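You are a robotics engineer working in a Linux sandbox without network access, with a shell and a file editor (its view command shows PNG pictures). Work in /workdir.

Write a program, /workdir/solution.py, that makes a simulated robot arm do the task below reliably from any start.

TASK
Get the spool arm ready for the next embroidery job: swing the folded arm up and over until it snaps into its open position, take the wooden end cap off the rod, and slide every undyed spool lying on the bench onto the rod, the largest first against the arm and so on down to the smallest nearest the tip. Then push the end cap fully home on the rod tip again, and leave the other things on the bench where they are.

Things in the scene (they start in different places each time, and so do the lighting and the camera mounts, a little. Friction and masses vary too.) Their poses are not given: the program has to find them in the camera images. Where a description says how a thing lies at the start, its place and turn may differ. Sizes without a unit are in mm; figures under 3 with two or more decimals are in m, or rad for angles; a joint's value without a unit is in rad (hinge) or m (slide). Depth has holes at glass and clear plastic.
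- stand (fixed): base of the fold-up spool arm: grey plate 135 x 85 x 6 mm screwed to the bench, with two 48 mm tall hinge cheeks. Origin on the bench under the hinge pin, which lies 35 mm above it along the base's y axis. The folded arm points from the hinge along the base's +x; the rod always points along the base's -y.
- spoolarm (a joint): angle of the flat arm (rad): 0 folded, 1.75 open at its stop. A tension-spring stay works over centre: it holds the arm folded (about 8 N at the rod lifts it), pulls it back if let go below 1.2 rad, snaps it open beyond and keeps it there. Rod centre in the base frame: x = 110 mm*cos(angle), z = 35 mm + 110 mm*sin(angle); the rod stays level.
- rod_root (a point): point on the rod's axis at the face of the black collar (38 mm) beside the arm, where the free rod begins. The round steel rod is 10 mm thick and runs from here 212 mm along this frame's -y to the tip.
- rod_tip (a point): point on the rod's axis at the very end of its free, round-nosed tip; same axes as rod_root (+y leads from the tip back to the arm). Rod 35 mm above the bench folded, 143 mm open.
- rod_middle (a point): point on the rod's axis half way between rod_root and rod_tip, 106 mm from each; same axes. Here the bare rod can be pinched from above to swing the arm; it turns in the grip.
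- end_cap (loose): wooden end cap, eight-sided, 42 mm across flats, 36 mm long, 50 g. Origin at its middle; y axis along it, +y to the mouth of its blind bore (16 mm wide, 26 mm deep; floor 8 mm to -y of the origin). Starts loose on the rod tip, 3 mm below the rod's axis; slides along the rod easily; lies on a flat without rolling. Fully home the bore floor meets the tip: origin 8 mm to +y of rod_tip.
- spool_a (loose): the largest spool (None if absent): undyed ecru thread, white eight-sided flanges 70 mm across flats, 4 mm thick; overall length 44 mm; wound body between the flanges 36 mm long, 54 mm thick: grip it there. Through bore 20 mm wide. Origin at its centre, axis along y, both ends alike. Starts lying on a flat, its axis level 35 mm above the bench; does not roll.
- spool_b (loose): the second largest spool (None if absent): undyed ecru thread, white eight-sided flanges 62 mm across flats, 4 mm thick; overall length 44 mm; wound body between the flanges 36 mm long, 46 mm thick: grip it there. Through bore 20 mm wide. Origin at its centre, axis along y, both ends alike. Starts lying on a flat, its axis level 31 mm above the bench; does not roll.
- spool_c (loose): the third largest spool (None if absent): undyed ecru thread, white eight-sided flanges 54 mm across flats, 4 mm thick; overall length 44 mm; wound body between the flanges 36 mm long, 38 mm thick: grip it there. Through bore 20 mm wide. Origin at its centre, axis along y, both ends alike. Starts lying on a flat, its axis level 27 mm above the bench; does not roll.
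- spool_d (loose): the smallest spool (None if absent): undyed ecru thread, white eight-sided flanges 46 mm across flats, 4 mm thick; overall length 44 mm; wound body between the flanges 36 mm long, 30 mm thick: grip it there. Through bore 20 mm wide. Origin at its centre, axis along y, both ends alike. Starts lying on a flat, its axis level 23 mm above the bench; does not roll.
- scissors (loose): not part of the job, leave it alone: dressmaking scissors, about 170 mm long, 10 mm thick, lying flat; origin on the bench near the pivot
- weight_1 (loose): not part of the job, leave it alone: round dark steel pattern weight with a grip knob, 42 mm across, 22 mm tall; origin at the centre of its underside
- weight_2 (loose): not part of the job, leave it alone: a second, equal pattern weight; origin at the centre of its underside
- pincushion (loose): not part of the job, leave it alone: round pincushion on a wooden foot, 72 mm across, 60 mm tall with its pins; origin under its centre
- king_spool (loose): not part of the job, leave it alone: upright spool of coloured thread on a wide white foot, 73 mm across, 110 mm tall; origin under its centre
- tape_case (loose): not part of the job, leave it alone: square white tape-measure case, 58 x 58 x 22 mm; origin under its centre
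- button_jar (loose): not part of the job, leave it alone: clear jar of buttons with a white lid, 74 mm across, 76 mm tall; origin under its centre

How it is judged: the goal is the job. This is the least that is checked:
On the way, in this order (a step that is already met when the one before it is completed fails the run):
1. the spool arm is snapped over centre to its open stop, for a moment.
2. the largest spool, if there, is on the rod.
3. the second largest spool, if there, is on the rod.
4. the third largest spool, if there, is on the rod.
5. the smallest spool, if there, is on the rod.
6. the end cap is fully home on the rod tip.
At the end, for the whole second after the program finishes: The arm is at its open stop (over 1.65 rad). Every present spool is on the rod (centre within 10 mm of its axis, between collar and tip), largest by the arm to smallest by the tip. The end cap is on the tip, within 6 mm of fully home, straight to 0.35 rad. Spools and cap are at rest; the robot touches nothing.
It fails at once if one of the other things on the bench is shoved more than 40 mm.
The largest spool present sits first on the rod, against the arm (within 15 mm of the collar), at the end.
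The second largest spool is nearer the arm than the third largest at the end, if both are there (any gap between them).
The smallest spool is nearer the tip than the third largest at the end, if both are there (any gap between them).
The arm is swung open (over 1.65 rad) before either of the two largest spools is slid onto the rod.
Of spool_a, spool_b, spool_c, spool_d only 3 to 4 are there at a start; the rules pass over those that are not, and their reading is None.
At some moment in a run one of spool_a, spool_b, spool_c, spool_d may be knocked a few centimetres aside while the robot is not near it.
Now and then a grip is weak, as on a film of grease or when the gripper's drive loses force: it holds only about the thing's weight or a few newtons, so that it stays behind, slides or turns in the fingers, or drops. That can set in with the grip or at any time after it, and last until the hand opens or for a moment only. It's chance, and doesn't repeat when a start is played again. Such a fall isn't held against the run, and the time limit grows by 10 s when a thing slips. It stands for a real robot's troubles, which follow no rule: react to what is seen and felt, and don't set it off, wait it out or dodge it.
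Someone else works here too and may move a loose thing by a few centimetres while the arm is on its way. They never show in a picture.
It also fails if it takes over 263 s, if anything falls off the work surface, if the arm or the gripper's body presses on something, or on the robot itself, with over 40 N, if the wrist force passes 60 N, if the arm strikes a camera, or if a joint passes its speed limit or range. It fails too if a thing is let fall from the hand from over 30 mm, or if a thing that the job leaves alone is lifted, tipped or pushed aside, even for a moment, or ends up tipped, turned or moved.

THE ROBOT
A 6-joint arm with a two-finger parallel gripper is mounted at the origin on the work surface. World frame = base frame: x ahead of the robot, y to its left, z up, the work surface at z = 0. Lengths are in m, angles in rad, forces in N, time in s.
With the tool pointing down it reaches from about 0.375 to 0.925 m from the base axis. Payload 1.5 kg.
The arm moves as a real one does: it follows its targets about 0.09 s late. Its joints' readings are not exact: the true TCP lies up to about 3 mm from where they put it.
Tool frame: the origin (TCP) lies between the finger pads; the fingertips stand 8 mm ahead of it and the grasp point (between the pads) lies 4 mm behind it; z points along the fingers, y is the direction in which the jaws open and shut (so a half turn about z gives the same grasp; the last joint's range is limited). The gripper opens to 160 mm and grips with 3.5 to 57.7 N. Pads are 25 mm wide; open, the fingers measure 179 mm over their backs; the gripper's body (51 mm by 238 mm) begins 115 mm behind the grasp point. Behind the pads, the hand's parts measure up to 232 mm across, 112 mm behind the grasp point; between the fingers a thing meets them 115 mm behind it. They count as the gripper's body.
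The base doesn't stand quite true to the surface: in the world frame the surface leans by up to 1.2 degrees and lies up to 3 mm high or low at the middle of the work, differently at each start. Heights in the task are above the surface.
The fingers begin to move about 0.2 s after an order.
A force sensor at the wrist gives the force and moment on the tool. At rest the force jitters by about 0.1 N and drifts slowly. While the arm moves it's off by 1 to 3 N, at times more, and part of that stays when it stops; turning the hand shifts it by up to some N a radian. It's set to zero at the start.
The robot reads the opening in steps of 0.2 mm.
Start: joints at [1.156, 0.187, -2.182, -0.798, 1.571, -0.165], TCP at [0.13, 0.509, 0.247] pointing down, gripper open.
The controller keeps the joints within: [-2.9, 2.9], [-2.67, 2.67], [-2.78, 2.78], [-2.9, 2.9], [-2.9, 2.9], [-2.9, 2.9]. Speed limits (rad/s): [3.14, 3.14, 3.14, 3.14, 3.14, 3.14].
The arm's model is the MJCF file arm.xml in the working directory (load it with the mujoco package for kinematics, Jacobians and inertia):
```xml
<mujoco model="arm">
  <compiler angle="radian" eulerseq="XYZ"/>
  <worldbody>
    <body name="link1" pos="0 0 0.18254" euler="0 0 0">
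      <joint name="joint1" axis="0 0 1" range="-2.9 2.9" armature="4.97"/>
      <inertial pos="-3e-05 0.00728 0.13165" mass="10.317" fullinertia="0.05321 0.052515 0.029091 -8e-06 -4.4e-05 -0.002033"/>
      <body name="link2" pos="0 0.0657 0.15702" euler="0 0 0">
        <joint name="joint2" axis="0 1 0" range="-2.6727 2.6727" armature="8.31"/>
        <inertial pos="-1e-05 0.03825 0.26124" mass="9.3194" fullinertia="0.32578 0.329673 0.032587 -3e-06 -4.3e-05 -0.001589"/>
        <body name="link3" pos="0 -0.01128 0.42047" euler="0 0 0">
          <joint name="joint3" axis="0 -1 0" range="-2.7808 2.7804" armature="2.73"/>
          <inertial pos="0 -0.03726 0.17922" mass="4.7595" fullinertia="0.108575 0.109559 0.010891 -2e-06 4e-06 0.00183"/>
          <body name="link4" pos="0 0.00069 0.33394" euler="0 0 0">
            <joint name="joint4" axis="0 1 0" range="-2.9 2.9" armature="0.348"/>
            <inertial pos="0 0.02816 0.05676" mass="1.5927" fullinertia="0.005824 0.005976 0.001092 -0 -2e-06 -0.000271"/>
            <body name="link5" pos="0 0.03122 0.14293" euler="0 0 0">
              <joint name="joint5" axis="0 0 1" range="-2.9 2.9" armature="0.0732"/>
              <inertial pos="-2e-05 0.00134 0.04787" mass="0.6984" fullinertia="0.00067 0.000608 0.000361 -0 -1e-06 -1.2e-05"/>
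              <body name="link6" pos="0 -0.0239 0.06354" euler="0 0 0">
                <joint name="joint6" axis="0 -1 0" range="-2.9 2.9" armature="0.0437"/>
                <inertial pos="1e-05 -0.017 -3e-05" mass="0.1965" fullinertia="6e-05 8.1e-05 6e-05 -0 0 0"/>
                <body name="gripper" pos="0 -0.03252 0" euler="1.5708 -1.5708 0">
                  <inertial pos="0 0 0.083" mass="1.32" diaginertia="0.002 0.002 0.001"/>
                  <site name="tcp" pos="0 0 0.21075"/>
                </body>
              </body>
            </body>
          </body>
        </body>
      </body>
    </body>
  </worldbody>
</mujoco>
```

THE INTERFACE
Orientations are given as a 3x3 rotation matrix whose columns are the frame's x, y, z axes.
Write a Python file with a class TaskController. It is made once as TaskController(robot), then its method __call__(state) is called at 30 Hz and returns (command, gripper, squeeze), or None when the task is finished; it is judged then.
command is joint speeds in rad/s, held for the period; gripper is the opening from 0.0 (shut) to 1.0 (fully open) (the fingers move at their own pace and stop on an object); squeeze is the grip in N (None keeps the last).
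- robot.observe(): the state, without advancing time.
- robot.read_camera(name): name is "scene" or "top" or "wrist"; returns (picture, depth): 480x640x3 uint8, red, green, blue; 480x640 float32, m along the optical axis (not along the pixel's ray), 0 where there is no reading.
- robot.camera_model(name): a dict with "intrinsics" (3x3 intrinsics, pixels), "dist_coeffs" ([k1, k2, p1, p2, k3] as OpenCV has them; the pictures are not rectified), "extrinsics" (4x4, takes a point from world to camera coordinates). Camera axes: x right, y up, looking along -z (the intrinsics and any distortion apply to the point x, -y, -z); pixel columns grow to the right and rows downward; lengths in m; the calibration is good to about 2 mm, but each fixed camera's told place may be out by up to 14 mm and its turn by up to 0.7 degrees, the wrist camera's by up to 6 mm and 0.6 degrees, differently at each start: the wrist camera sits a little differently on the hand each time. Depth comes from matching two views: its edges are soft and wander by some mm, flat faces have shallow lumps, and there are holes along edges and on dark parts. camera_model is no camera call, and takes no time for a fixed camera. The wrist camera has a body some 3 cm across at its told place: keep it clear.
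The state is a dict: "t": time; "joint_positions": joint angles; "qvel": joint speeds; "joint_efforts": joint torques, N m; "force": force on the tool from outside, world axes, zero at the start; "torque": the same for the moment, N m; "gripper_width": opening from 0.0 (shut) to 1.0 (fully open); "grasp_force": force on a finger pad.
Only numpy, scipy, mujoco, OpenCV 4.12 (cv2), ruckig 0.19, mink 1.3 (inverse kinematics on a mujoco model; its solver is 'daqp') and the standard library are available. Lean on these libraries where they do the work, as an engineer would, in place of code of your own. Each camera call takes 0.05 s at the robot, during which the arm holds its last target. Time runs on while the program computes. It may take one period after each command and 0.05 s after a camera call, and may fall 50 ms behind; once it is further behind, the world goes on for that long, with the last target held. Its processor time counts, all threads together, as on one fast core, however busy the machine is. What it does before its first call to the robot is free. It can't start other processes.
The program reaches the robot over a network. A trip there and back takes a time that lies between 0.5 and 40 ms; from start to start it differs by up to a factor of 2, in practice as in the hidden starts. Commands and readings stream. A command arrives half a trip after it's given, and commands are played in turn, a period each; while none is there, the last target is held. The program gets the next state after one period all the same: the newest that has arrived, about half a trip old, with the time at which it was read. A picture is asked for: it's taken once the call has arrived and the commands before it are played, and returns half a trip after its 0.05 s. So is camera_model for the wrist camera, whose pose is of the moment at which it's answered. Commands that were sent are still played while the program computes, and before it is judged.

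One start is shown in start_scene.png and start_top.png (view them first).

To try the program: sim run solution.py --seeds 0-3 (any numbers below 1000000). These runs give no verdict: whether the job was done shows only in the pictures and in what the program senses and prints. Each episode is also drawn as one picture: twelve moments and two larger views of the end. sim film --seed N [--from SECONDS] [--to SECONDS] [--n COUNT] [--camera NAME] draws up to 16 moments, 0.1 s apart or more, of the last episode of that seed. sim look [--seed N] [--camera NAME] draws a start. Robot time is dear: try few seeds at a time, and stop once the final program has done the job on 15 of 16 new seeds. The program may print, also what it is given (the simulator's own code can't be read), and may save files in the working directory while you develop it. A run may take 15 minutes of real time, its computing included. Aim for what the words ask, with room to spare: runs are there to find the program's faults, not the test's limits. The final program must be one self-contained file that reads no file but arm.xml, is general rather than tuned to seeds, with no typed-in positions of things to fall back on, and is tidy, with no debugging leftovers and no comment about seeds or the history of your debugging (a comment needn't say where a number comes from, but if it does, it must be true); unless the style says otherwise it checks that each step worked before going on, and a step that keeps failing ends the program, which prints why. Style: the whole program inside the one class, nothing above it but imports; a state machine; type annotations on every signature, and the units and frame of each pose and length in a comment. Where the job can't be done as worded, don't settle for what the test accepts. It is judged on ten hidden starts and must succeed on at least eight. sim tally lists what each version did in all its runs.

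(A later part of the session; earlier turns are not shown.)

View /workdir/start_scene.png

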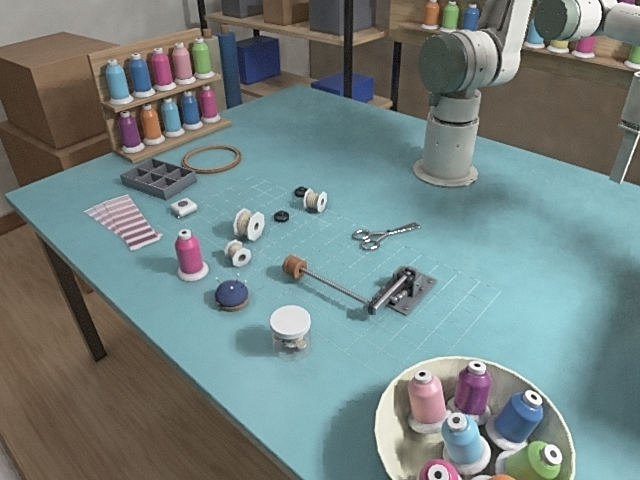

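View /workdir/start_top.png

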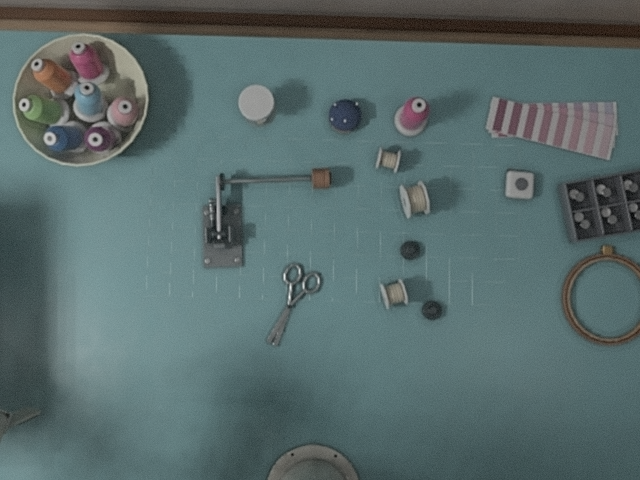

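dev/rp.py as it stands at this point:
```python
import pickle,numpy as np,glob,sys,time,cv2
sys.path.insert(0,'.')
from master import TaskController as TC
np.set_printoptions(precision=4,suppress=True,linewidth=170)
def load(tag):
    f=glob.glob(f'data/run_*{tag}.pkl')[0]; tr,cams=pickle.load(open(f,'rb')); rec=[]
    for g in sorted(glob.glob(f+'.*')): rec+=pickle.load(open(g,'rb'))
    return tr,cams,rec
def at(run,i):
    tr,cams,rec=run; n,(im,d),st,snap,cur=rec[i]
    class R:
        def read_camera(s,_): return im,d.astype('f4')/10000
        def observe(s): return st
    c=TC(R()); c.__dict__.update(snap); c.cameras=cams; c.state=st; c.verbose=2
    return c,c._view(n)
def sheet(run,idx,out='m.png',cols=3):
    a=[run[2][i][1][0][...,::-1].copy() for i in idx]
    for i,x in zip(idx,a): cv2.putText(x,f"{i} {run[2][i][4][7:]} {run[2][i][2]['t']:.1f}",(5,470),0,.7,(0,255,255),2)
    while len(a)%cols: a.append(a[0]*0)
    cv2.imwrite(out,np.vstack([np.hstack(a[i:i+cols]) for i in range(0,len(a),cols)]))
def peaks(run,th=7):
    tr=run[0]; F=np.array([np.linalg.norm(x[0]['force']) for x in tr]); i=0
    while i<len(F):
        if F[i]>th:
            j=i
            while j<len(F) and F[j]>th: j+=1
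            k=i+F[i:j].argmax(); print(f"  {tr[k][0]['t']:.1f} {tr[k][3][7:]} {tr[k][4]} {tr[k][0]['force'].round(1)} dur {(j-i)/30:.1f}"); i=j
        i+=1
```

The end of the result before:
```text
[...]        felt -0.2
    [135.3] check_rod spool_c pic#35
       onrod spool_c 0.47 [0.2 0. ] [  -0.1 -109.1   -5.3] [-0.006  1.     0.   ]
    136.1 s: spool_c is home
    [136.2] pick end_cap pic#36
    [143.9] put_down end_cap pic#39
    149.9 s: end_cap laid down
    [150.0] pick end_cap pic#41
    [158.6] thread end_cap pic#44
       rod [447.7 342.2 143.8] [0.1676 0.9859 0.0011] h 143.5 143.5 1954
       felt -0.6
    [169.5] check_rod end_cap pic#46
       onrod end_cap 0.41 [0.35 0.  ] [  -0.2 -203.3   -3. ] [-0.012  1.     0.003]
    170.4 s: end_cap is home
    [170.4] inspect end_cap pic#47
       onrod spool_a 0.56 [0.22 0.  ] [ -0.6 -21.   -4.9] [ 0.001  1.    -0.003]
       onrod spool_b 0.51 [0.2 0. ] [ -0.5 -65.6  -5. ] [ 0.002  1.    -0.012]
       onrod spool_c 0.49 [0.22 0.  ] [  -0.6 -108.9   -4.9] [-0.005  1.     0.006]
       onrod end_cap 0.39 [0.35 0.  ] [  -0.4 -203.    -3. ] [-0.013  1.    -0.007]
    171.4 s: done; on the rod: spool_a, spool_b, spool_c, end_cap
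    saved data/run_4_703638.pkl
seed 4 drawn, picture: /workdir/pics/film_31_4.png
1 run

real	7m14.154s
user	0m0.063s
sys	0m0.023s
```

```bash
cd /workdir; OMP_NUM_THREADS=1 python - <<'E'
import sys; sys.path.insert(0,'dev')
from rp import *
r=load('703638'); sheet(r,[23,24,25,26,27,28,36,37,38]); c,v=at(r,24)
for x in r[0]:
    st=x[0]
    if 91.5<st['t']<95 and round(st['t']*30)%3==0:
        c.state=st; print(f"{st['t']:.2f}",(c._tool()[:3,3]*1000).round(1),c._force().round(1),round(c._width()*1000,1),round(st['grasp_force'],1))
peaks(r,11.5)
E
grep -n -A14 '86.7\] pick' log4.txt; grep -A16 '136.2\] pick' log4.txt
```

View /workdir/m.png

```text
91.60 [ 411.9 -263.4   52. ] [ 0.5 -0.3 -0.1] 62.0 0.0
91.70 [ 411.8 -263.4   49.4] [ 0.6 -0.3  0. ] 62.0 0.0
91.80 [ 411.9 -263.4   46.9] [0.5 0.3 0.2] 62.0 0.0
91.90 [ 411.9 -263.4   44.4] [0.6 0.6 0.4] 62.0 0.0
92.00 [ 411.9 -263.3   42. ] [ 0.3  0.  -0.1] 62.0 0.0
92.10 [ 411.8 -263.5   39.5] [0.3 0.2 0.1] 62.0 0.0
92.20 [ 411.8 -263.6   37. ] [ 0.5 -0.4 -0.6] 62.0 0.0
92.30 [ 411.7 -263.6   34.5] [ 0.5 -0.   0.2] 62.0 0.0
92.40 [ 411.7 -263.6   31.9] [-0.2 -0.1  0.1] 62.0 0.0
92.50 [ 411.7 -263.6   29.5] [ 0.3 -0.1  0.1] 62.0 0.0
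92.60 [ 411.7 -263.6   27. ] [0.1 0.1 0.1] 62.0 0.0
92.70 [ 411.5 -263.4   25.1] [ 0.5  0.  -0.2] 62.0 0.0
92.80 [ 411.6 -263.5   24.8] [0.2 0.1 0. ] 62.0 0.0
92.90 [ 411.6 -263.6   24.9] [ 0.3 -0.1  0. ] 62.0 0.0
93.00 [ 411.7 -263.6   24.9] [ 0.2 -0.   0.1] 62.0 0.0
93.10 [ 411.6 -263.6   24.9] [0.4 0.  0.1] 62.0 0.0
93.20 [ 411.6 -263.5   24.9] [ 0.1 -0.1 -0.1] 49.5 0.0
93.30 [ 411.7 -263.6   24.9] [ 0.4 -0.1 -0.2] 38.0 22.0
93.40 [ 411.7 -263.5   24.9] [ 0.3  0.1 -0.1] 38.0 22.0
93.50 [ 411.7 -263.6   25. ] [ 0.5  0.1 -0. ] 38.0 7.5
93.60 [ 411.6 -263.5   25.5] [ 0.4  0.3 -1.2] 38.0 5.8
93.70 [ 411.1 -263.2   30.6] [ 0.6 -0.2 -2.1] 38.0 5.8
93.80 [ 411.3 -263.5   43.1] [ 0.   1.  -0.6] 37.8 5.6
93.90 [ 413.2 -265.7   58.7] [ 2.5 -0.3  1.9] 8.5 0.0
94.00 [ 412.9 -265.6   66.6] [ 0.9 -0.1  1.4] 1.0 0.0
94.10 [ 412.  -264.6   66.5] [0.6 0.6 0.2] 0.4 0.0
94.20 [ 411.4 -264.1   65.2] [0.9 0.1 0.2] 0.4 0.0
94.30 [ 411.1 -263.8   64.5] [ 0.2  0.3 -0.1] 0.4 0.0
  7.6 swing end_cap [-9.4 -6.1 22.1] dur 0.1
  7.7 swing end_cap [ 8.7  0.6 -7.9] dur 0.0
  7.8 swing end_cap [ 8.5  0.6 -8. ] dur 0.0
  8.2 swing end_cap [ 7.5  1.2 -9.3] dur 0.4
  8.4 swing end_cap [ 6.8  1.1 -9.4] dur 0.0
  8.5 swing end_cap [ 6.8  1.6 -9.2] dur 0.0
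  8.6 swing end_cap [ 6.7  1.4 -9.3] dur 0.0
  8.7 swing end_cap [ 7.5  1.4 -9.1] dur 0.0
  22.0 swing end_cap [-8.1 -3.9 20.5] dur 0.1
  27.6 swing end_cap [ -1.5   5.4 -11.5] dur 0.8
  28.8 swing end_cap [ -0.1   4.7 -12.2] dur 0.6
81:    [86.7] pick spool_c pic#23
82-       cand spool_c 0.3 [ 0.4115 -0.2636  0.0294] [ 0.02  1.   -0.01]
83-       track spool_c 0.43 [0.39 0.  ] [ 0.4118 -0.2637  0.0291] [0. 1. 0.]
84-    94.4 s: step pick for spool_c failed: it slipped out of the fingers
85-    [94.4] recover spool_c pic#26
86-    [96.2] choose spool_c pic#26
87-    [96.2] pick spool_c pic#26
88-       cand spool_c 0.27 [ 0.4134 -0.2639  0.0293] [ 0.  1. -0.]
89-       track spool_c 0.48 [0.22 0.  ] [ 0.4132 -0.2642  0.0299] [ 0.  1. -0.]
90-       hand 0.45 [0.25 0.  ] [-0.3 -0.5 -0.3] [ 0.006 -1.    -0.005] 0.0438
91-    [109.8] put_down spool_c pic#29
92-       hand 0.48 [0.26 0.  ] [-0.3 -0.2 -0.2] [-0.    -1.    -0.003] 0.0438
93-       track spool_c 0.48 [0.23 0.  ] [ 0.5828 -0.1702  0.0298] [-0.16 -0.99 -0.  ]
94-    117.5 s: spool_c laid down
95-    [117.5] choose spool_c pic#31
    [136.2] pick end_cap pic#36
       orient [0.435, 0.46]
       cand end_cap 0.25 [0.541  0.127  0.0216] [0.06 1.   0.  ]
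       track end_cap 0.41 [0.33 0.  ] [0.5422 0.1254 0.0215] [0.07 1.   0.01]
       orient [0.41, 0.415]
       hand 0.41 [0.31 0.  ] [ 0.1 -0.2 -0.1] [ 0.008 -1.    -0.007] 0.036
       orient [0.407, 0.407]
    [143.9] put_down end_cap pic#39
       hand 0.41 [0.31 0.  ] [ 0.1 -0.2 -0.1] [-0.004  1.     0.008] 0.036
       orient [0.412, 0.412]
       track end_cap 0.44 [0.32 0.  ] [0.5521 0.114  0.0219] [-0.16 -0.99 -0.01]
       orient [0.443, 0.446]
    149.9 s: end_cap laid down
    [149.9] choose end_cap pic#41
    [150.0] pick end_cap pic#41
       orient [0.587, 0.488]
       cand end_cap 0.3 [0.5522 0.1145 0.0219] [0.16 0.99 0.  ]
```

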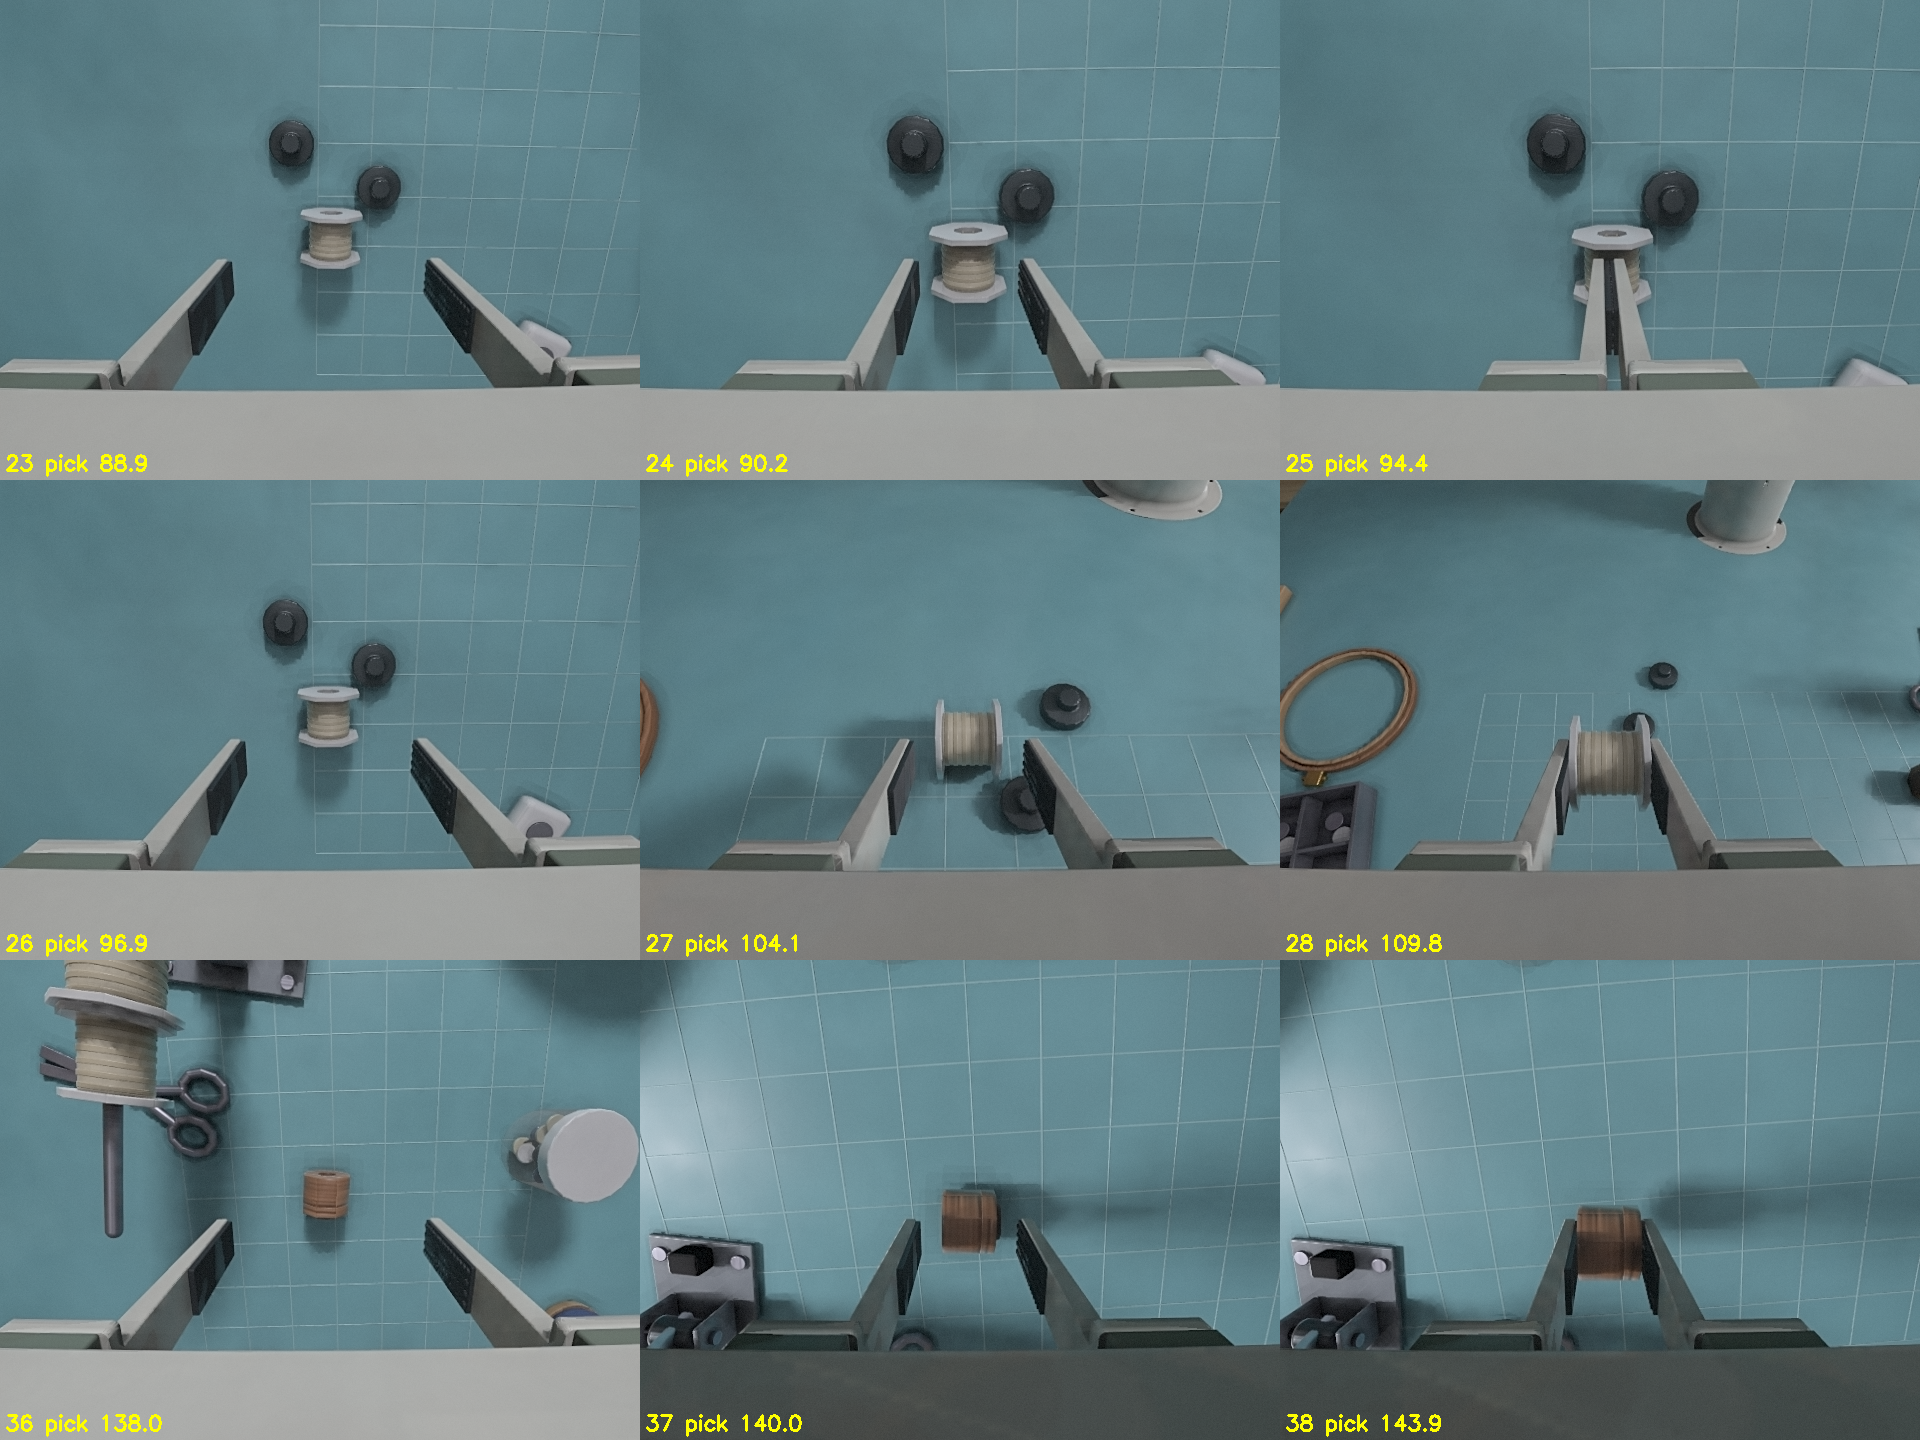

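```bash
cd /workdir; OMP_NUM_THREADS=1 python - <<'E'
import sys; sys.path.insert(0,'dev')
from rp import *
r=load('703638'); c,v=at(r,26); c.verbose=0; c._update_clutter(v); c.poses|=c._detect(v,c.poses[c.item][:3,3]); P=c.poses[c.item]
o=c._obstacles(); o=o[~c._on_item(o,c.item,P)]
l=c._transform(np.linalg.inv(P),o); k=np.linalg.norm(l,axis=1)<.12; k&=o[:,2]>.026; print((l[k]*1000).round(0))
for g in list(c._grasps(c.item,P))[:4]:
    t=g['tool']; print(c._is_clear(t,g['opening'],o,.006),c._can_reach(t,g['opening'],o[:0],0),[int(c._on_item(o,c.item,c._shift([0,0,z])@P).sum()) for z in np.arange(.02,.22,.01)])
E
```

```text
[]
False True [0, 0, 0, 0, 0, 0, 0, 0, 0, 0, 0, 0, 0, 0, 0, 0, 0, 0, 0, 0]
False True [0, 0, 0, 0, 0, 0, 0, 0, 0, 0, 0, 0, 0, 0, 0, 0, 0, 0, 0, 0]
False True [0, 0, 0, 0, 0, 0, 0, 0, 0, 0, 0, 0, 0, 0, 0, 0, 0, 0, 0, 0]
False True [0, 0, 0, 0, 0, 0, 0, 0, 0, 0, 0, 0, 0, 0, 0, 0, 0, 0, 0, 0]
```

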